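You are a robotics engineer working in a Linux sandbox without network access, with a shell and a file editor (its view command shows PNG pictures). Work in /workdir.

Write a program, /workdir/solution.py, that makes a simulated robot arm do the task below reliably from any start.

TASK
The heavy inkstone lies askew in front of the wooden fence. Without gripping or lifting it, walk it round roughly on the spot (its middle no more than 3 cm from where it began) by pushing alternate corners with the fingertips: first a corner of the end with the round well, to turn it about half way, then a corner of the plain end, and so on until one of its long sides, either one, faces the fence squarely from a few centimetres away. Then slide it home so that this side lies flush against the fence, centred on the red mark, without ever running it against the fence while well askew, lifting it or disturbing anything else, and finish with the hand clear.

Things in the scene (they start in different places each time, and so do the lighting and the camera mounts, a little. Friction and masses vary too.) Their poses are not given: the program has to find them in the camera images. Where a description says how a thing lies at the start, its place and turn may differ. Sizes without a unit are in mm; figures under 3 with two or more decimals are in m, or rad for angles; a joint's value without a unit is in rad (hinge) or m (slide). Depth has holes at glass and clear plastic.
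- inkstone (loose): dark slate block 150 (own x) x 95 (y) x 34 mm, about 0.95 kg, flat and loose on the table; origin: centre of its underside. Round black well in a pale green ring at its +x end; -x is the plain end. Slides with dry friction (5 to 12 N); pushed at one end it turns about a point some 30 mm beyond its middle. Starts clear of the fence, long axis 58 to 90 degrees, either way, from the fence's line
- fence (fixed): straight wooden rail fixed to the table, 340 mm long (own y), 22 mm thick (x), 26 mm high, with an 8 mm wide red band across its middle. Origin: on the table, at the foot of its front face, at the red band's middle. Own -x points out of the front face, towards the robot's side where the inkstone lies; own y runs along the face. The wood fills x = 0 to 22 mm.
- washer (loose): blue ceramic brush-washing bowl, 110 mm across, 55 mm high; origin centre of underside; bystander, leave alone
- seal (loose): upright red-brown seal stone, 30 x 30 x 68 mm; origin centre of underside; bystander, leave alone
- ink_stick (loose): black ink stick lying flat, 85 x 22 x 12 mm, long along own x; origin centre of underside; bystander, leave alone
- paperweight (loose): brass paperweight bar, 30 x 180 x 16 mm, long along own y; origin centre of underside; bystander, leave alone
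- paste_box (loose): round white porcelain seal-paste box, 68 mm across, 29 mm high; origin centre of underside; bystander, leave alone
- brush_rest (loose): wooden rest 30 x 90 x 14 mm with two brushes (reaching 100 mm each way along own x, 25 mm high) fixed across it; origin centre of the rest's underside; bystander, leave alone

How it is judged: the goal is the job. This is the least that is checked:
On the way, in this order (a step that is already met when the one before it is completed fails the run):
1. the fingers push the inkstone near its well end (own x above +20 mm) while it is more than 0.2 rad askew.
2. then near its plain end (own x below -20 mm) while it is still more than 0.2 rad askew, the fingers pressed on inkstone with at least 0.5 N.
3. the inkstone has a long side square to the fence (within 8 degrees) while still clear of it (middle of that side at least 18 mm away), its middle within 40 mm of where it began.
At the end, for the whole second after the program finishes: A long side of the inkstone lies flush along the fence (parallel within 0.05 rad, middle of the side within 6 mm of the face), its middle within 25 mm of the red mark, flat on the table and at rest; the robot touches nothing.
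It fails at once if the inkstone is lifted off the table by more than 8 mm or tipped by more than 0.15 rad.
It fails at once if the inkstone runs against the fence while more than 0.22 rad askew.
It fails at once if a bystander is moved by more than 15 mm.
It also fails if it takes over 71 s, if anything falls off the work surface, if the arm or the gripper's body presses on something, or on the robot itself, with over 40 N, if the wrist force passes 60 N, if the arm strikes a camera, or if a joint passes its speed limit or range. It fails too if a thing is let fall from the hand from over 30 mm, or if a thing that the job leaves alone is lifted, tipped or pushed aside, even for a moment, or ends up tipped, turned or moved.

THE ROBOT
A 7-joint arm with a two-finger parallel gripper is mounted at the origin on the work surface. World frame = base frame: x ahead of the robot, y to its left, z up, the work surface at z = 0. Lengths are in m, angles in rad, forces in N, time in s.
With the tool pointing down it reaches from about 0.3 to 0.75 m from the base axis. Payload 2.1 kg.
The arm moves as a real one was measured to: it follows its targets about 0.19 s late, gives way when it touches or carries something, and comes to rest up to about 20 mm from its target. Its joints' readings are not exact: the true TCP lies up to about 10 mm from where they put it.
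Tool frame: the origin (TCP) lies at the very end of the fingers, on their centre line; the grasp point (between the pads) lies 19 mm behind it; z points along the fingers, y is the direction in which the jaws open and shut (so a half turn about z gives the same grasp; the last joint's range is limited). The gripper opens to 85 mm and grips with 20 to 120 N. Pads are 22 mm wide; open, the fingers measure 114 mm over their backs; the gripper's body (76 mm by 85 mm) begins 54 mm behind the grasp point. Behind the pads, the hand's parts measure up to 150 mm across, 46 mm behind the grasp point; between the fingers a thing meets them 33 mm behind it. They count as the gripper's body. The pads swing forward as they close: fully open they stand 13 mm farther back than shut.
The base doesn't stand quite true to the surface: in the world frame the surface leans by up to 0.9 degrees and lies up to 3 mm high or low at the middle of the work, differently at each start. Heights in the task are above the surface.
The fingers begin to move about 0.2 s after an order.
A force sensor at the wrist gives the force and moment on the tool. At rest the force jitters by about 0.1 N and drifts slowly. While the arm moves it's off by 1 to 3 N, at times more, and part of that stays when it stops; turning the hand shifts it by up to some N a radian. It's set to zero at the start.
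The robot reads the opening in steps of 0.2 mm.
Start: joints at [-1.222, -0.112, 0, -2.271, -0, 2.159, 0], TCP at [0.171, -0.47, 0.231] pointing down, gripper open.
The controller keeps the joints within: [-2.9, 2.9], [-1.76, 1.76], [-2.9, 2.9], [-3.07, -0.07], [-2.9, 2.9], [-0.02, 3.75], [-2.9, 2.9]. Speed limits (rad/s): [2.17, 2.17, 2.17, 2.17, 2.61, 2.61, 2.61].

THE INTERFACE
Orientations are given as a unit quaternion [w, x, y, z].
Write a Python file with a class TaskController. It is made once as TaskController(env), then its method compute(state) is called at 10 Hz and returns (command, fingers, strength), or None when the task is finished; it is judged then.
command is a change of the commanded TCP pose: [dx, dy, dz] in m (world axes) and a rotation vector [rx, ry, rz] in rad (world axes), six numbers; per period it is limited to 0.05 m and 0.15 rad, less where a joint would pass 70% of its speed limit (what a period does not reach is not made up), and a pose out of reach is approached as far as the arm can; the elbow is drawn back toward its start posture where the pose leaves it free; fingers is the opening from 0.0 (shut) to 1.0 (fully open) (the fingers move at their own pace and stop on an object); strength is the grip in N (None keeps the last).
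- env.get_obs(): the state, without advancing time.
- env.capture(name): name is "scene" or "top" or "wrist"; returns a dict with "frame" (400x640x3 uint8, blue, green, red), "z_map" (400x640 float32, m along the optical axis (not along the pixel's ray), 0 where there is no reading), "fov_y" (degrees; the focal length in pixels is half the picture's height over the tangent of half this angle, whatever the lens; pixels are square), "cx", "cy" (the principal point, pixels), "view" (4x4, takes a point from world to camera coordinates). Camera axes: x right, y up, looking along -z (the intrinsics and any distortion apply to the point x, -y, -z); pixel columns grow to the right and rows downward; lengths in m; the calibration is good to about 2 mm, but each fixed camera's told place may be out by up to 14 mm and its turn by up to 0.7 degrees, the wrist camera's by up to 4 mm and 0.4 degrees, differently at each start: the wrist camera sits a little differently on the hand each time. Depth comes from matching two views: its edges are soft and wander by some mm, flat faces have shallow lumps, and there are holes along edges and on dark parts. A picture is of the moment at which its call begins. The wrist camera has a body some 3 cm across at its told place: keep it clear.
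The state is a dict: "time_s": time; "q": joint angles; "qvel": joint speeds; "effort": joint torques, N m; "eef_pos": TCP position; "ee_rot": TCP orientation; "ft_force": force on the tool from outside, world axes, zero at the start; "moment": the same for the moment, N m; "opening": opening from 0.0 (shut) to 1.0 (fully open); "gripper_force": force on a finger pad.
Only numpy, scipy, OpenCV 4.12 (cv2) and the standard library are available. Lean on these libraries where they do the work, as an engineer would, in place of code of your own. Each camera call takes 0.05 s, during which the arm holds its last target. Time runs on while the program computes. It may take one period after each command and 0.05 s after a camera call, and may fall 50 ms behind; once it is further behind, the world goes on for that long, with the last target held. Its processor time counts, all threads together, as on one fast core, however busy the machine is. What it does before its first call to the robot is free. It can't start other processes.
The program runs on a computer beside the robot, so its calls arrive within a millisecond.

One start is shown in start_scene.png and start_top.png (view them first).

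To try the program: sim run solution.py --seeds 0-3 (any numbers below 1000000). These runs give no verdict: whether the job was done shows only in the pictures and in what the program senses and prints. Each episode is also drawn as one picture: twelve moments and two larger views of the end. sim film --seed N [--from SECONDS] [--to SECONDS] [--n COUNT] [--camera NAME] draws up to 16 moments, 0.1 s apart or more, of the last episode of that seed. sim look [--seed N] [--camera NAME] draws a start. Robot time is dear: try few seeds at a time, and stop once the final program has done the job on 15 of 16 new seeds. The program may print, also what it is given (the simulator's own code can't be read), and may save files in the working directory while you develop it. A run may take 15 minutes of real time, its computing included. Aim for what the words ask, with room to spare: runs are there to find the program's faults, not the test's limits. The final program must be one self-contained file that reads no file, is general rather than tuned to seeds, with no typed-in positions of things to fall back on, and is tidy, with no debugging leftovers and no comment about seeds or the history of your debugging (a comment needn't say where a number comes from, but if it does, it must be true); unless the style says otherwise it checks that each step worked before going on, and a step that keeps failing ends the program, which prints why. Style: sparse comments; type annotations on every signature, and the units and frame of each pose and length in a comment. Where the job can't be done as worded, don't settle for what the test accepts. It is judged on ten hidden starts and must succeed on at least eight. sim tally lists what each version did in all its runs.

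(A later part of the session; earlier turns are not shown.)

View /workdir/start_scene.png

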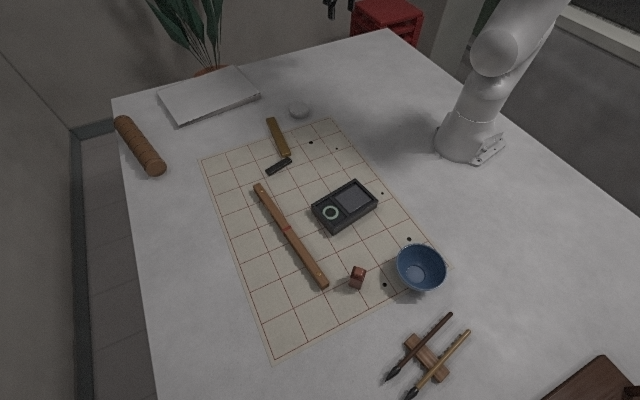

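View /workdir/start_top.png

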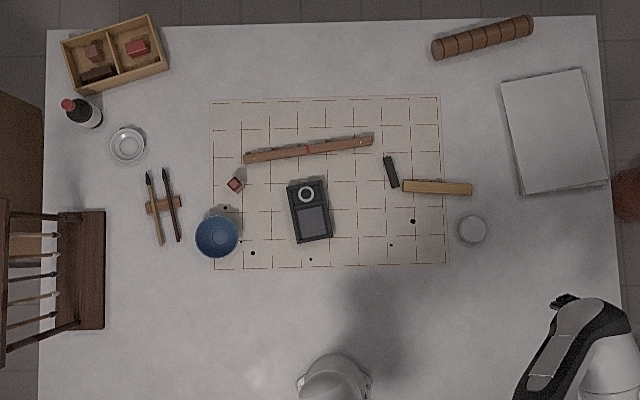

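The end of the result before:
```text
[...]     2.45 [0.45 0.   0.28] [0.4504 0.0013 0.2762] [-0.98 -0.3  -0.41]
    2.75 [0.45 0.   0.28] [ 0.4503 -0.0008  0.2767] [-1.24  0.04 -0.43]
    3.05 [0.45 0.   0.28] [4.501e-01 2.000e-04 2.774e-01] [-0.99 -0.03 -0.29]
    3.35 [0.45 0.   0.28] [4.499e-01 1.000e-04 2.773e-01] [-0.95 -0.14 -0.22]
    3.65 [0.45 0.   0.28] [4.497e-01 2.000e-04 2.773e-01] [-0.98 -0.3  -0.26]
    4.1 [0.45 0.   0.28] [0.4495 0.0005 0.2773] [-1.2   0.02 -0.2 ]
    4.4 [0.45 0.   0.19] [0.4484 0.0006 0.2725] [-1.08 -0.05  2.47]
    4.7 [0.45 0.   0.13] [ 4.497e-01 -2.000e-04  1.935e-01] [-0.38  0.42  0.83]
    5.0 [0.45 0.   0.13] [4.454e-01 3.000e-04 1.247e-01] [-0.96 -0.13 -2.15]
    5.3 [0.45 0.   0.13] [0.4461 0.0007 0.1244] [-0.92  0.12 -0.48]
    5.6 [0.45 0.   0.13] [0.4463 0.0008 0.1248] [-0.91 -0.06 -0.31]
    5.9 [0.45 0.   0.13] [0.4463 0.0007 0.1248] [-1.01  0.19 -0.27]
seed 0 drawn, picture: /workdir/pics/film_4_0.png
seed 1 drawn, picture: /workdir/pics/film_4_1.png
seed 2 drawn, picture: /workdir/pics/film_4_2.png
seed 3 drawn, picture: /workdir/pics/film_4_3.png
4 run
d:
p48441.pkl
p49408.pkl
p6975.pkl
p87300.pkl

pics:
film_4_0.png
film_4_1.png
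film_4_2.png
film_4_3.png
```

```bash
cd /workdir; cat > v.py <<'E'
import pickle,numpy as np,cv2
np.set_printoptions(precision=4,suppress=True)
rows=[]
for i in (87300,49408,6975,48441):
    L=pickle.load(open(f'd/p{i}.pkl','rb'))
    rows.append(np.hstack([L[0][1]['top']['frame'],L[1][1]['wrist']['frame'],L[2][1]['wrist']['frame']]))
    if i==87300:
      for st,c in L[1:2]:
        print(st['eef_pos'],st['q'])
        for n in c: print(n,c[n].keys(),c[n]['fov_y'],c[n]['cx'],c[n]['cy'],'\n',np.linalg.inv(c[n]['view']))
cv2.imwrite('a.png',np.vstack(rows))
def cloud(c):
    z=c['z_map'];f=200/np.tan(np.radians(c['fov_y'])/2);v,u=np.mgrid[:400,:640]
    P=np.stack([(u-c['cx'])/f*z,-(v-c['cy'])/f*z,-z],-1);T=np.linalg.inv(c['view'])
    return P@T[:3,:3].T+T[:3,3]
rows=[]
L=pickle.load(open(f'd/p87300.pkl','rb'))
for st,cs in L:
    r=[]
    for n in cs:
        P=cloud(cs[n]);im=cv2.applyColorMap(np.clip((P[...,2]+.02)/.08*255,0,255).astype('uint8'),cv2.COLORMAP_TURBO);im[cs[n]['z_map']==0]=0;r.append(im)
    rows.append(np.hstack(r))
rows.append(np.hstack([c['frame'] for c in L[2][1].values()]))
cv2.imwrite('b.png',np.vstack(rows))
E
python3 v.py
```

View /workdir/a.png

View /workdir/b.png

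View /workdir/pics/film_4_1.png

```text
[0.4496 0.0003 0.2773] [-0.245  -0.3341  0.2243 -2.372   0.0929  2.063  -0.0914]
top dict_keys(['frame', 'z_map', 'fov_y', 'cx', 'cy', 'view']) 47.6281929962272 313.51305868400766 193.68856576505462 
 [[-0.013   0.9948 -0.1013  0.3722]
 [-0.9999 -0.0137 -0.0056  0.0164]
 [-0.0069  0.1012  0.9948  1.1762]
 [ 0.      0.      0.      1.    ]]
scene dict_keys(['frame', 'z_map', 'fov_y', 'cx', 'cy', 'view']) 68.21242062860654 318.58773133608696 203.34701225527624 
 [[-0.8806 -0.3925  0.2654  0.67  ]
 [ 0.4735 -0.7493  0.463   0.3929]
 [ 0.0172  0.5334  0.8457  0.6846]
 [ 0.      0.      0.      1.    ]]
wrist dict_keys(['frame', 'z_map', 'fov_y', 'cx', 'cy', 'view']) 60.305421705355684 318.2683273895828 197.0344459337604 
 [[-0.0158 -0.9481 -0.3177  0.3702]
 [ 0.9998 -0.0128 -0.0117 -0.0126]
 [ 0.0071 -0.3178  0.9481  0.4182]
 [ 0.      0.      0.      1.    ]]
```

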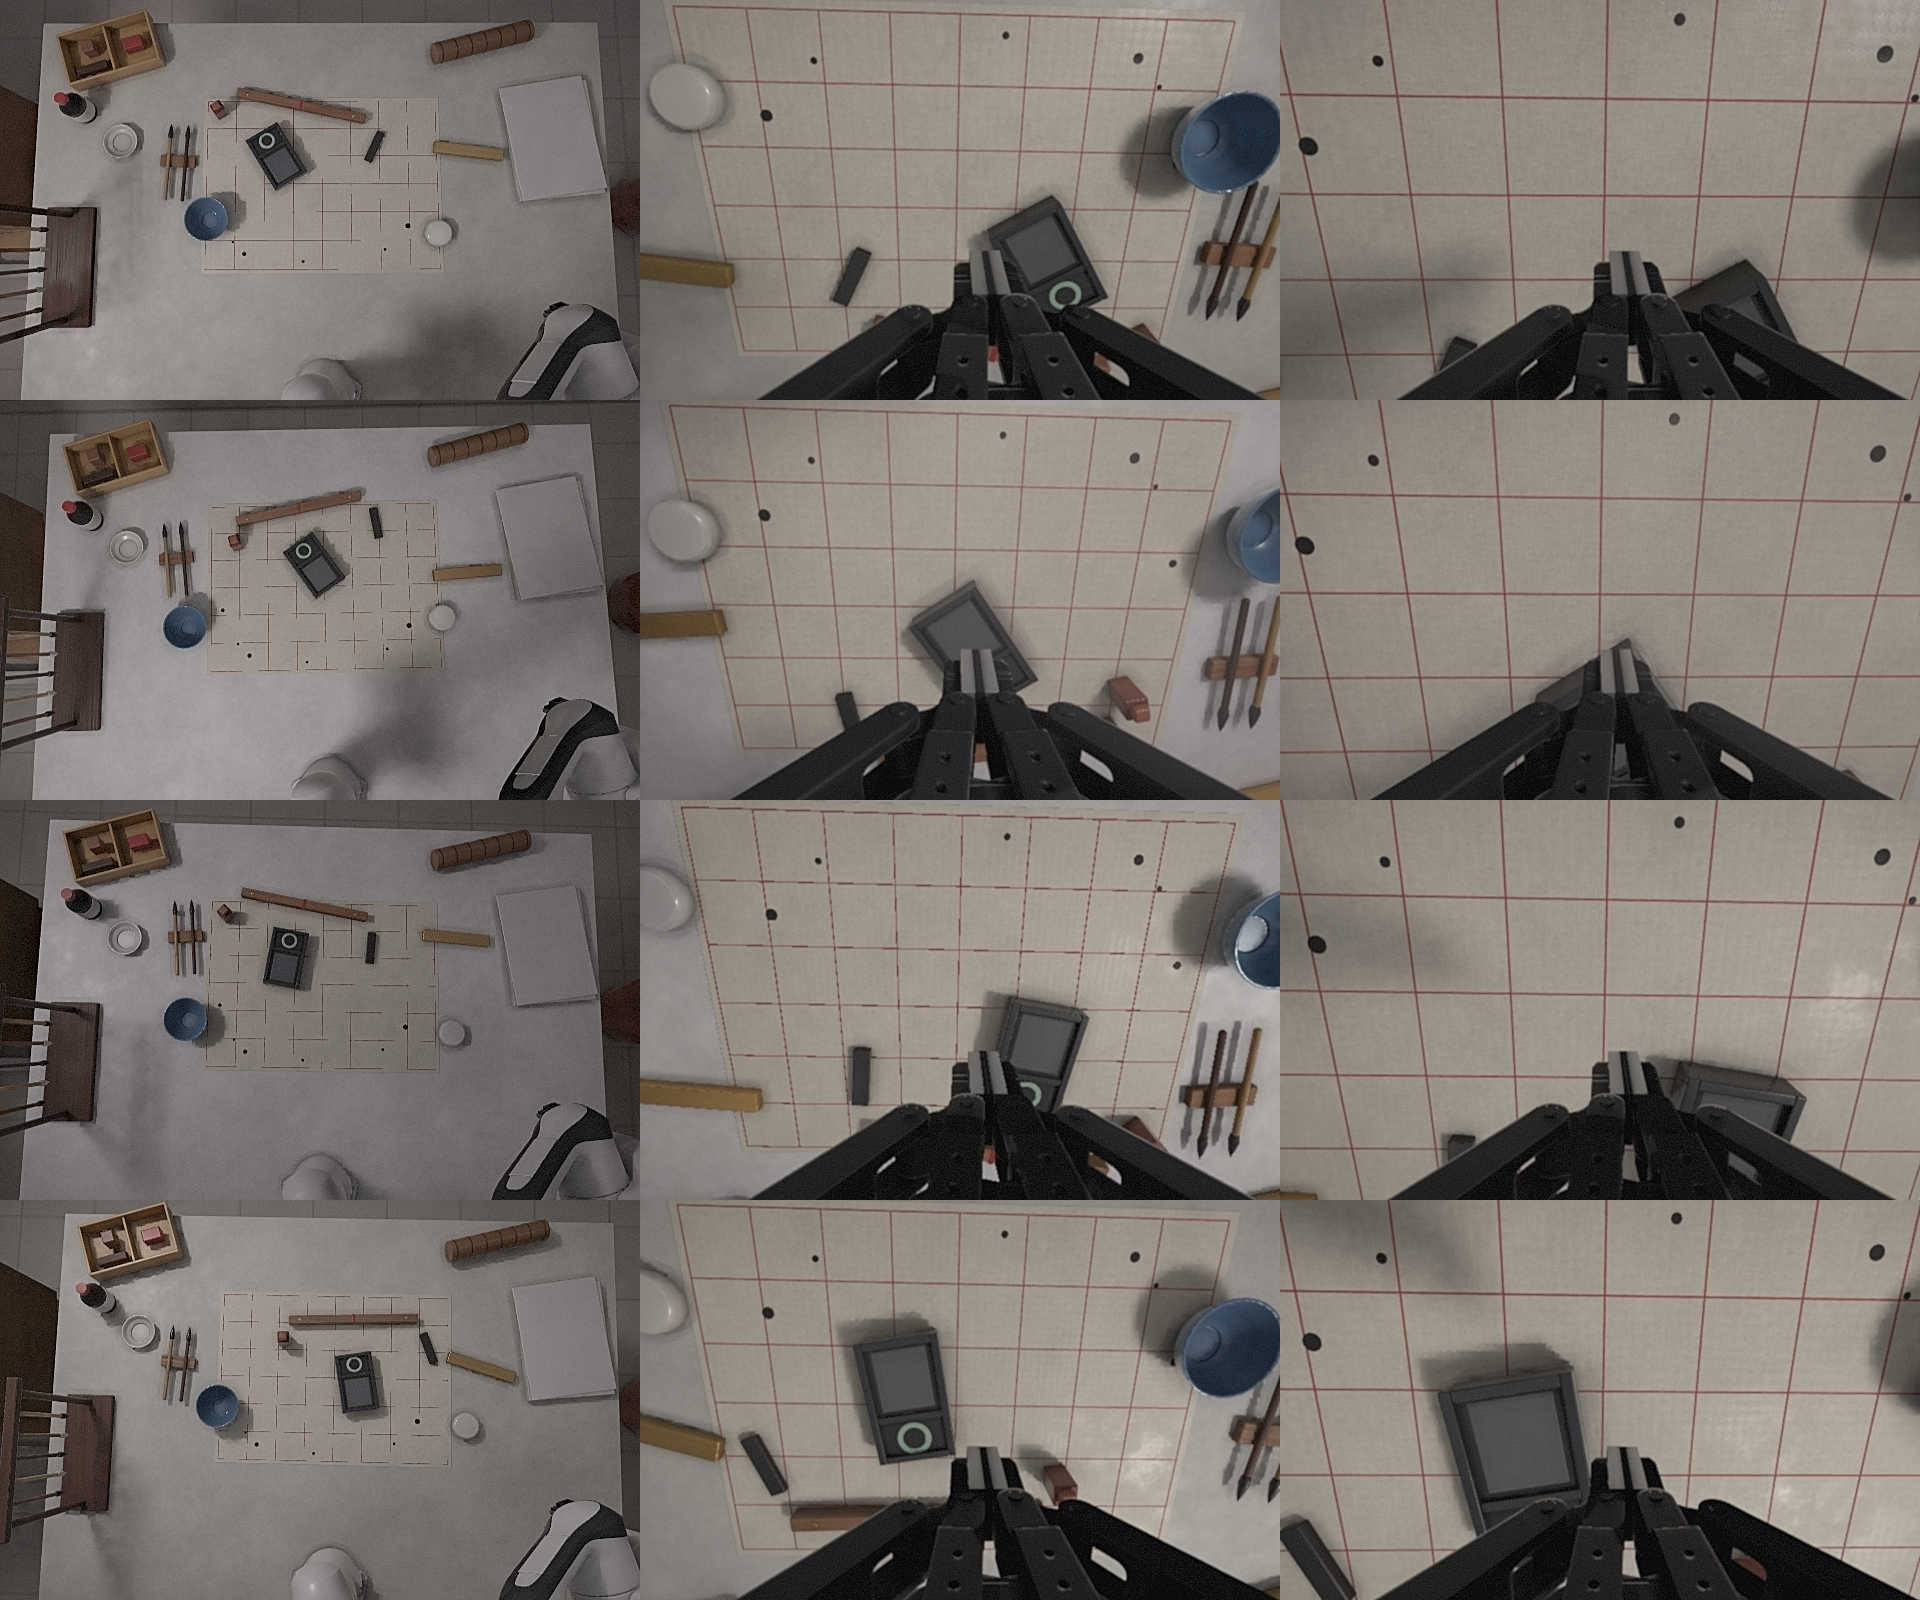

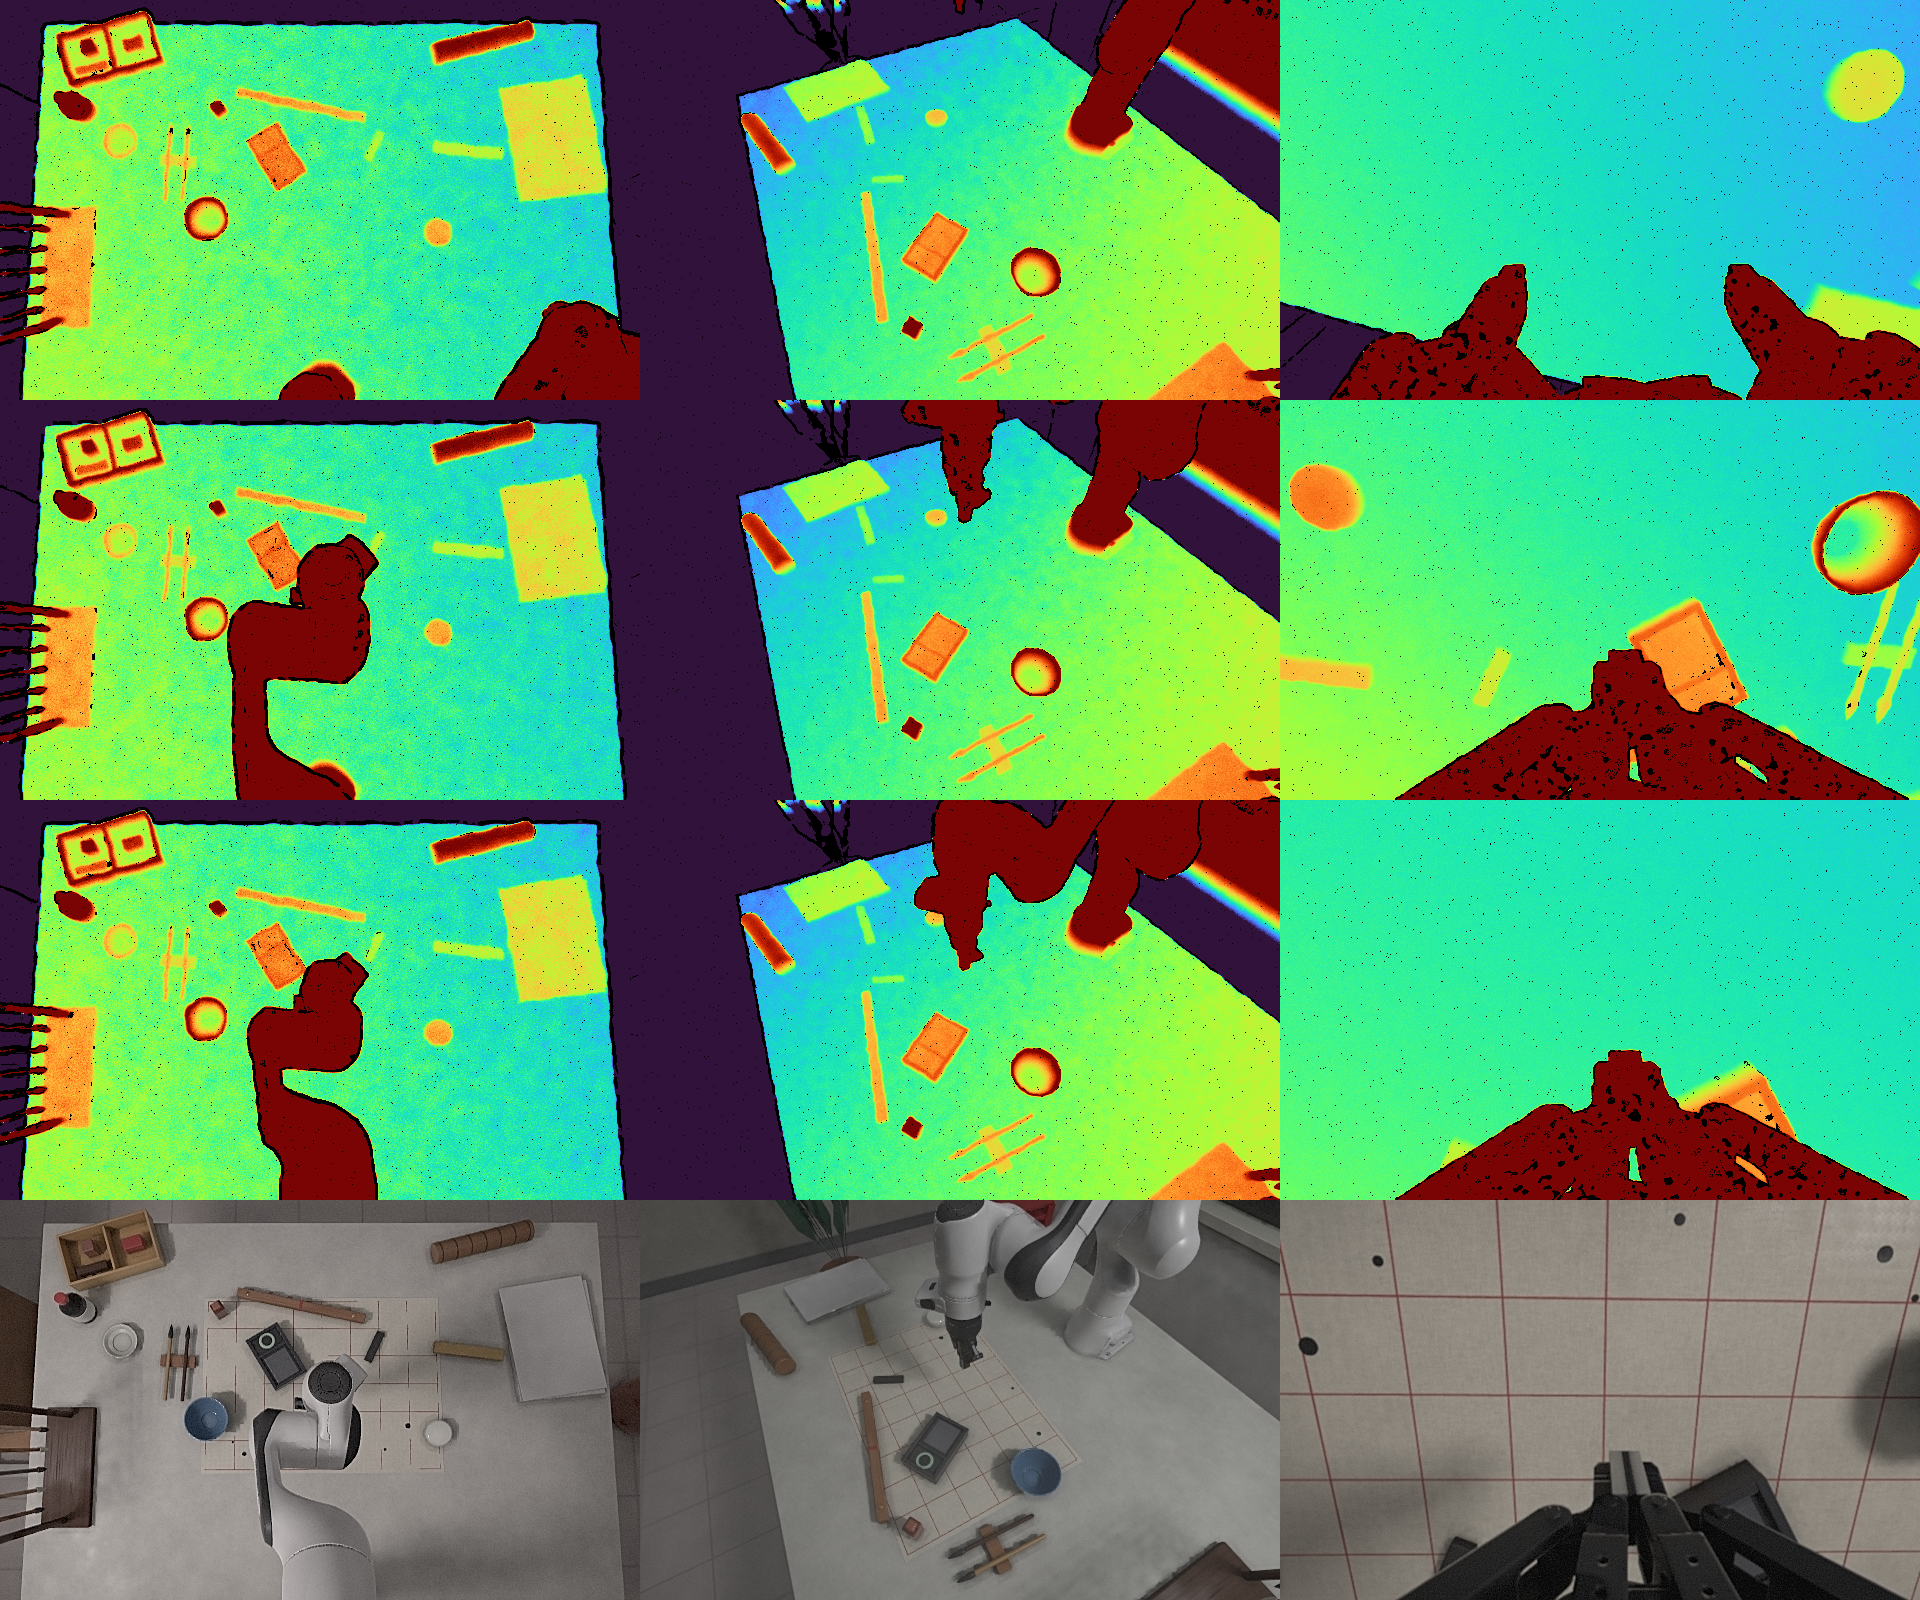

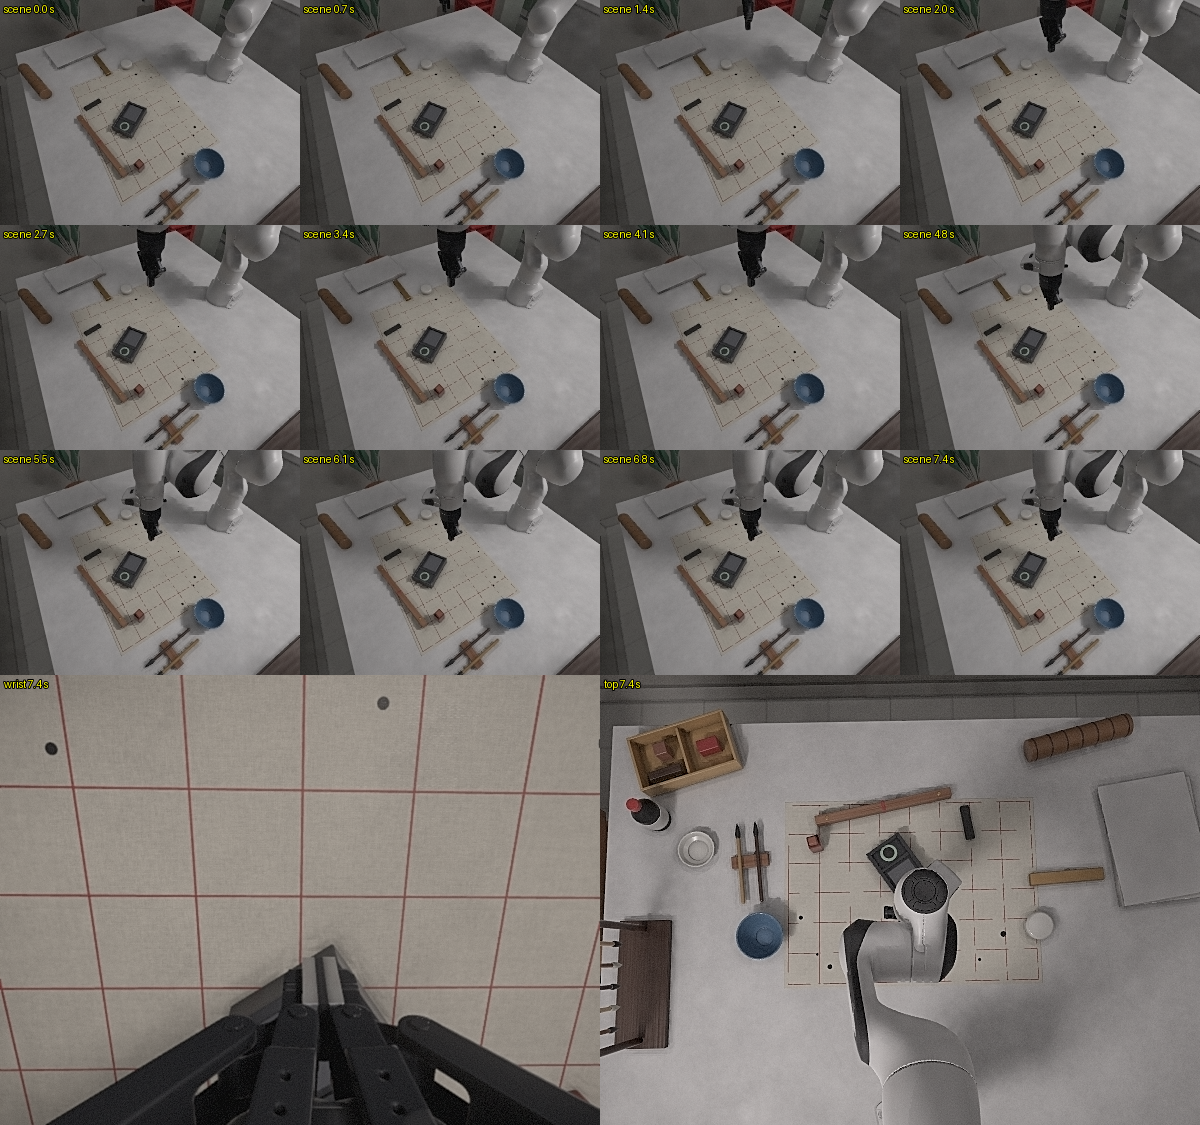

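```bash
cd /workdir; cat > perc.py <<'E'
"""Walk the inkstone round by alternate corners, then slide it home against the fence.

Units are m, rad, N and s. Frames:
  base   the robot's world frame, as its joint readings give it;
  work   the scene camera's world frame, levelled so that the table is z = 0;
  stone, fence   the things' own frames.
A planar pose is [x, y, yaw].
"""
from __future__ import annotations

from typing import Any, Generator, Iterator, Optional

import cv2
import numpy as np
from scipy import ndimage
from scipy.optimize import least_squares
from scipy.spatial.transform import Rotation

Array = np.ndarray

STONE_HALF = np.array([0.075, 0.0475])  # m, stone x and y
STONE_HEIGHT = 0.034  # m above the table
FENCE_LENGTH, FENCE_THICKNESS, FENCE_HEIGHT = 0.340, 0.022, 0.026  # m, fence y, x and z
TALL = 0.046  # m above the table: anything higher is neither stone nor fence


class TaskError(Exception):
    """A step failed and the job cannot go on."""


def rot2(angle: float) -> Array:
    c, s = np.cos(angle), np.sin(angle)
    return np.array([[c, -s], [s, c]])


def wrap(angle: float, period: float = 2 * np.pi) -> float:
    return (angle + period / 2) % period - period / 2


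def to_local(pose: Array, xy: Array) -> Array:
    """Points (m) from a planar pose's parent frame to its own."""
    return (xy - pose[:2]) @ rot2(pose[2])


def to_parent(pose: Array, xy: Array) -> Array:
    """Points (m) from a planar pose's own frame to its parent."""
    return xy @ rot2(pose[2]).T + pose[:2]


def pose_matrix(pose: Array) -> Array:
    """4x4 transform (m), own frame to parent, of a planar pose."""
    matrix = np.eye(4)
    matrix[:2, :2], matrix[:2, 3] = rot2(pose[2]), pose[:2]
    return matrix


def transform(matrix: Array, points: Array) -> Array:
    return points @ matrix[:3, :3].T + matrix[:3, 3]


def sample(image: Array, pixels: Array, order: int = 1, outside: float = 0.0) -> Array:
    """Values of a one-channel image at [column, row] positions."""
    return ndimage.map_coordinates(image, [pixels[..., 1], pixels[..., 0]], order=order, cval=outside)


class View:
    """One picture, placed in the frame that `correction` (4x4, m) takes its told world to."""

    def __init__(self, shot: dict[str, Any], correction: Array) -> None:
        self.colour = shot["frame"]
        self.depth = shot["z_map"]  # m along the optical axis
        self.focal = self.depth.shape[0] / 2 / np.tan(np.radians(shot["fov_y"]) / 2)  # pixels
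        self.centre = np.array([shot["cx"], shot["cy"]])  # pixels
        self.pose = correction @ np.linalg.inv(shot["view"])  # m, camera to corrected frame
        self.inverse = np.linalg.inv(self.pose)

    def project(self, points: Array) -> Array:
        """Pixels of points (m, corrected frame)."""
        local = transform(self.inverse, points)
        return self.centre + self.focal * local[..., :2] * [1, -1] / -local[..., 2:]

    def unproject(self, pixels: Array, depth: Array) -> Array:
        """Points (m, corrected frame) of pixels at the given depths (m)."""
        across = (pixels - self.centre) * [1, -1] / self.focal * depth[..., None]
        return transform(self.pose, np.concatenate([across, -depth[..., None]], axis=-1))

    def cloud(self) -> Array:
        """Every pixel's point (m, corrected frame); NaN where depth is missing."""
        depth = cv2.medianBlur(self.depth, 3)
        pixels = np.dstack(np.indices(depth.shape)[::-1])
        return self.unproject(pixels, np.where(depth > 0, depth, np.nan))

    def colours(self, points: Array) -> Array:
        """Blue, green and red (first axis) seen at points (m, corrected frame)."""
        pixels = self.project(points)
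        return np.array([sample(c.astype(np.float32), pixels) for c in cv2.split(self.colour)])


def levelling(shot: dict[str, Any]) -> Array:
    """4x4 transform (m) from a camera's told world to one in which the table is z = 0."""
    points = View(shot, np.eye(4)).cloud()[::5, ::5].reshape(-1, 3)
    reach = np.hypot(points[:, 0], points[:, 1])  # m from the base axis
    points = points[(np.abs(points[:, 2]) < 0.04) & (reach > 0.3) & (reach < 0.75)]
    design = np.c_[points[:, :2], np.ones(len(points))]
    keep = np.ones(len(points), bool)
    for band in (0.010, 0.005, 0.003, 0.003):  # m either side of the plane
        if keep.sum() < 200:
            raise TaskError("the table is not in view")
        plane = np.linalg.lstsq(design[keep], points[keep, 2], rcond=None)[0]
        keep = np.abs(design @ plane - points[:, 2]) < band
    middle = points[keep].mean(axis=0)
    matrix = np.eye(4)
    matrix[:3, :3] = Rotation.from_rotvec([-plane[1], plane[0], 0]).as_matrix()
    matrix[:3, 3] = middle * [1, 1, 0] - matrix[:3, :3] @ middle
    return matrix


def plateaus(cloud: Array, low: float, high: float) -> Iterator[tuple[Array, Array, Array]]:
    """Patches between two heights (m): their planar pose, [length, width] and xy (m, cloud's frame)."""
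    height = cloud[..., 2]
    mask = cv2.morphologyEx(np.uint8((height > low) & (height < high)), cv2.MORPH_CLOSE, np.ones((3, 3)))
    mask[cv2.dilate(np.uint8(height > TALL), np.ones((7, 7))) > 0] = 0
    _, labels, stats, _ = cv2.connectedComponentsWithStats(cv2.morphologyEx(mask, cv2.MORPH_OPEN, np.ones((3, 3))))
    for label in np.flatnonzero(stats[1:, cv2.CC_STAT_AREA] > 250) + 1:
        xy = cloud[(labels == label) & np.isfinite(height)][:, :2].astype(np.float32)
        centre, size, degrees = cv2.minAreaRect(xy)
        yaw = np.radians(degrees) + (np.pi / 2 if size[0] < size[1] else 0)
        yield np.r_[centre, yaw], np.sort(size)[::-1], xy


def grid(pose: Array, xs: Array, ys: Array, z: float) -> Array:
    """A level grid given in a planar pose's own frame (m), as points of the parent frame."""
    own = np.stack(np.meshgrid(xs, ys, [z], indexing="ij"), axis=-1)[:, :, 0]
    return transform(pose_matrix(pose), own)


def find_fence(view: View, cloud: Array) -> Array:
    """Planar pose of the fence (m, rad, view's frame): its line from depth, its origin from the red band."""
    for box, size, xy in plateaus(cloud, FENCE_HEIGHT - 0.007, FENCE_HEIGHT + 0.010):
        if not (0.7 * FENCE_LENGTH < size[0] < 1.2 * FENCE_LENGTH and size[1] < 2.5 * FENCE_THICKNESS):
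            continue
        line = cv2.fitLine(xy, cv2.DIST_HUBER, FENCE_THICKNESS / 2, 1e-4, 1e-4).ravel().astype(float)
        middle = line[2:] + line[:2] * ((box[:2] - line[2:]) @ line[:2])
        inward = np.array([line[1], -line[0]])
        inward *= np.sign(inward @ middle)
        top = np.r_[middle, np.arctan2(inward[1], inward[0])]
        along = np.arange(-0.07, 0.07, 0.001)  # m, fence y
        _, green, red = view.colours(grid(top, np.linspace(-0.006, 0.006, 7), along, FENCE_HEIGHT)).mean(axis=1)
        redness = ndimage.gaussian_filter1d((red - green) / (red + green + 1), 3)
        print('red',redness.max()-np.median(redness),np.percentile(redness,80)-np.median(redness),along[redness.argmax()],size) #DBG
        if redness.max() - np.median(redness) > 0.025:
            return np.r_[to_parent(top, np.array([-FENCE_THICKNESS / 2, along[redness.argmax()]])), top[2]]
    raise TaskError("the fence and its red mark were not found")


def find_stone(view: View, cloud: Array) -> Array:
    """Planar pose of the inkstone (m, rad, view's frame), its +x towards the green ring."""
    for box, size, _ in plateaus(cloud, STONE_HEIGHT - 0.014, TALL):
        if np.abs(size - 2 * STONE_HALF).max() > 0.022:
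            continue
        pose = fit_stone(view, box, 0.012)
        if pose is None:
            continue
        face = grid(pose, np.linspace(-0.065, 0.065, 66), np.linspace(-0.025, 0.025, 26), STONE_HEIGHT)
        plain, well = (np.percentile(half, 93) for half in np.split(view.colours(face)[1], 2))
        print('ring',plain,well,size,pose-box) #DBG
        if max(plain, well) > 1.15 * min(plain, well):
            return np.r_[pose[:2], wrap(pose[2] + (np.pi if plain > well else 0))]
    raise TaskError("the inkstone and its well were not found")


def outline(eye: Array) -> tuple[Array, Array]:
    """Points (m, stone frame) on the stone's silhouette from an eye (xy, m, stone frame), and their sides' normals."""
    points, normals = [], []
    for normal in np.array([[1, 0], [-1, 0], [0, 1], [0, -1]]):
        tangent = np.abs(normal[::-1])
        half = tangent @ STONE_HALF - 0.006
        xy = normal * STONE_HALF + np.arange(-half, half, 0.004)[:, None] * tangent
        facing = normal @ eye > np.abs(normal) @ STONE_HALF
        points.append(np.c_[xy, np.full(len(xy), 0.0 if facing else STONE_HEIGHT)])
        normals.append(np.tile(np.r_[normal, 0.0], (len(xy), 1)))
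    return np.vstack(points), np.vstack(normals)


def find_edges(view: View, grey: Array, pose: Array, reach: float) -> tuple[Array, Array]:
    """Unhidden dark-to-light edges within `reach` (m) of the silhouette: xy (m, view's frame), normals (stone frame)."""
    points, normals = outline(to_local(pose, view.pose[:2, 3]))
    offsets = np.arange(-reach - 0.003, reach + 0.003, 0.0005)  # m along the normals
    rays = transform(pose_matrix(pose), points[:, None] + offsets[:, None] * normals[:, None])
    pixels = view.project(rays)
    depth = sample(view.depth, pixels, order=0, outside=-1.0)
    hidden = (depth < 0) | ((depth > 0) & (view.unproject(pixels, depth)[..., 2] > TALL))
    profile = np.log(sample(grey, pixels) + 40.0)
    slope = ndimage.gaussian_filter1d(profile, 2, axis=1, order=1)
    peak = slope[:, 6:-6].argmax(axis=1) + 6
    rows = np.arange(len(peak))
    contrast = profile[rows, peak + 6] - profile[rows, peak - 6]
    good = ~hidden.any(axis=1) & ((depth > 0).mean(axis=1) > 0.4) & (contrast > 0.2)
    return rays[rows, peak, :2][good], normals[good, :2]


def fit_stone(view: View, guess: Array, reach: float) -> Optional[Array]:
    """Refine the stone's planar pose (m, rad, view's frame), out by up to `reach` (m); None if too little shows."""
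    grey = cv2.GaussianBlur(view.colour[..., 2].astype(np.float32), (0, 0), 0.7)

    def misfit(pose: Array) -> Array:
        return np.sum(to_local(pose, edges) * normals, axis=1) - np.abs(normals) @ STONE_HALF

    for search in (reach, 0.004):
        edges, normals = find_edges(view, grey, guess, search)
        if len(edges) < 20:
            return None
        guess = least_squares(misfit, guess, loss="cauchy", f_scale=search / 5, x_scale=[1, 1, 15], max_nfev=15).x
    inliers = np.abs(misfit(guess)) < 0.002
    own, normals = to_local(guess, edges[inliers]), normals[inliers]
    levers = (own[:, 0] * normals[:, 1] - own[:, 1] * normals[:, 0]) / STONE_HALF[1]
    jacobian = np.c_[normals, levers]
    weakest = np.linalg.eigvalsh(jacobian.T @ jacobian)[0]
    view.dbg=(guess,edges,inliers,weakest) #DBG
    return guess if inliers.sum() >= 20 and inliers.mean() > 0.6 and weakest > 2.0 else None
E
cat > t.py <<'E'
from perc import *
import pickle,time
np.set_printoptions(precision=4,suppress=True)
def draw(v,p,f=None,S=3):
    im=cv2.resize(v.colour,None,fx=S,fy=S,interpolation=cv2.INTER_CUBIC)
    pts,_=outline(to_local(p,v.pose[:2,3]))
    for u in v.project(transform(pose_matrix(p),pts)): cv2.circle(im,tuple(((u+.5)*S).astype(int).tolist()),1,(0,255,0),-1)
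    if f is not None:
      for u in v.project(grid(f,[0,.022],np.linspace(-.17,.17,11),.026)).reshape(-1,2): cv2.circle(im,tuple(((u+.5)*S).astype(int).tolist()),1,(255,255,0),-1)
    c=v.project(np.r_[p[:2]+[.04,0],0])*S
    return cv2.getRectSubPix(im,(600,500),tuple(c))
if __name__=='__main__':
  rows=[]
  for i in (87300,49408,6975,48441):
    L=pickle.load(open(f'd/p{i}.pkl','rb'));r=[]
    for k,n in ((0,'top'),(0,'scene'),(1,'scene')):
        t=time.time();sh=L[k][1][n];v=View(sh,levelling(sh));c=v.cloud();f=find_fence(v,c);p=find_stone(v,c)
        t1=time.time();fit_stone(v,p,.012)
        print(n,p,f,'rel',to_local(f,p[:2]),np.degrees(p[2]-f[2]).round(2),v.dbg[2].sum(),v.dbg[3].round(1),round(t1-t,3),round(time.time()-t1,3))
        if k==0:r.append(draw(v,p,f))
    sh=L[1][1]['wrist'];v=View(sh,levelling(sh));q=fit_stone(v,p,.025);print('wrist',q)
    r.append(draw(v,q if q is not None else p,S=2));rows.append(np.hstack(r))
  cv2.imwrite('a.png',np.vstack(rows))
E
python3 t.py; for s in 10 11 12 13 14 15 16 17 18 19 20 21; do sim look --seed $s --camera scene; done
```

View /workdir/a.png

```text
red 0.12002441 0.009462178 -0.0009999999999999454 [0.3334 0.0248]
ring 76.55239 147.74861 [0.1563 0.0961] [-0.0017 -0.0004  0.0009]
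top [0.5851 0.1165 0.5316] [ 0.7098  0.0555 -0.2212] rel [-0.135   0.0321] 43.13 90 22.0 0.081 0.006
red 0.093728885 0.0030454397 0.0020000000000000573 [0.342  0.0258]
ring 79.33147 117.70115 [0.1549 0.1007] [ 0.0021  0.0031 -0.0148]
scene [0.5712 0.1155 0.5314] [ 0.6944  0.054  -0.22  ] rel [-0.1336  0.0331] 43.05 75 34.3 0.053 0.006
red 0.003000578 0.0016822591 -0.068 [0.3311 0.0099]
red 0.09107998 0.0026146322 0.0010000000000000564 [0.342  0.0252]
ring 80.75185 120.13951 [0.156  0.1013] [ 0.0015  0.0033 -0.0002]
scene [0.5711 0.1156 0.5295] [ 0.6941  0.0539 -0.2192] rel [-0.1335  0.0335] 42.9 78 37.6 0.047 0.007
wrist [0.5908 0.1069 0.5335]
red 0.105443925 0.00339441 -0.0019999999999999463 [0.3362 0.0259]
picture: /workdir/pics/look_1.png
picture: /workdir/pics/look_2.png
picture: /workdir/pics/look_3.png
picture: /workdir/pics/look_4.png
picture: /workdir/pics/look_5.png
picture: /workdir/pics/look_6.png
picture: /workdir/pics/look_7.png
picture: /workdir/pics/look_8.png
picture: /workdir/pics/look_9.png
picture: /workdir/pics/look_10.png
picture: /workdir/pics/look_11.png
picture: /workdir/pics/look_12.png
Traceback (most recent call last):
  File "/workdir/t.py", line 17, in <module>
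    t=time.time();sh=L[k][1][n];v=View(sh,levelling(sh));c=v.cloud();f=find_fence(v,c);p=find_stone(v,c)
                                                                                         ~~~~~~~~~~^^^^^
  File "/workdir/perc.py", line 169, in find_stone
    raise TaskError("the inkstone and its well were not found")
perc.TaskError: the inkstone and its well were not found
```

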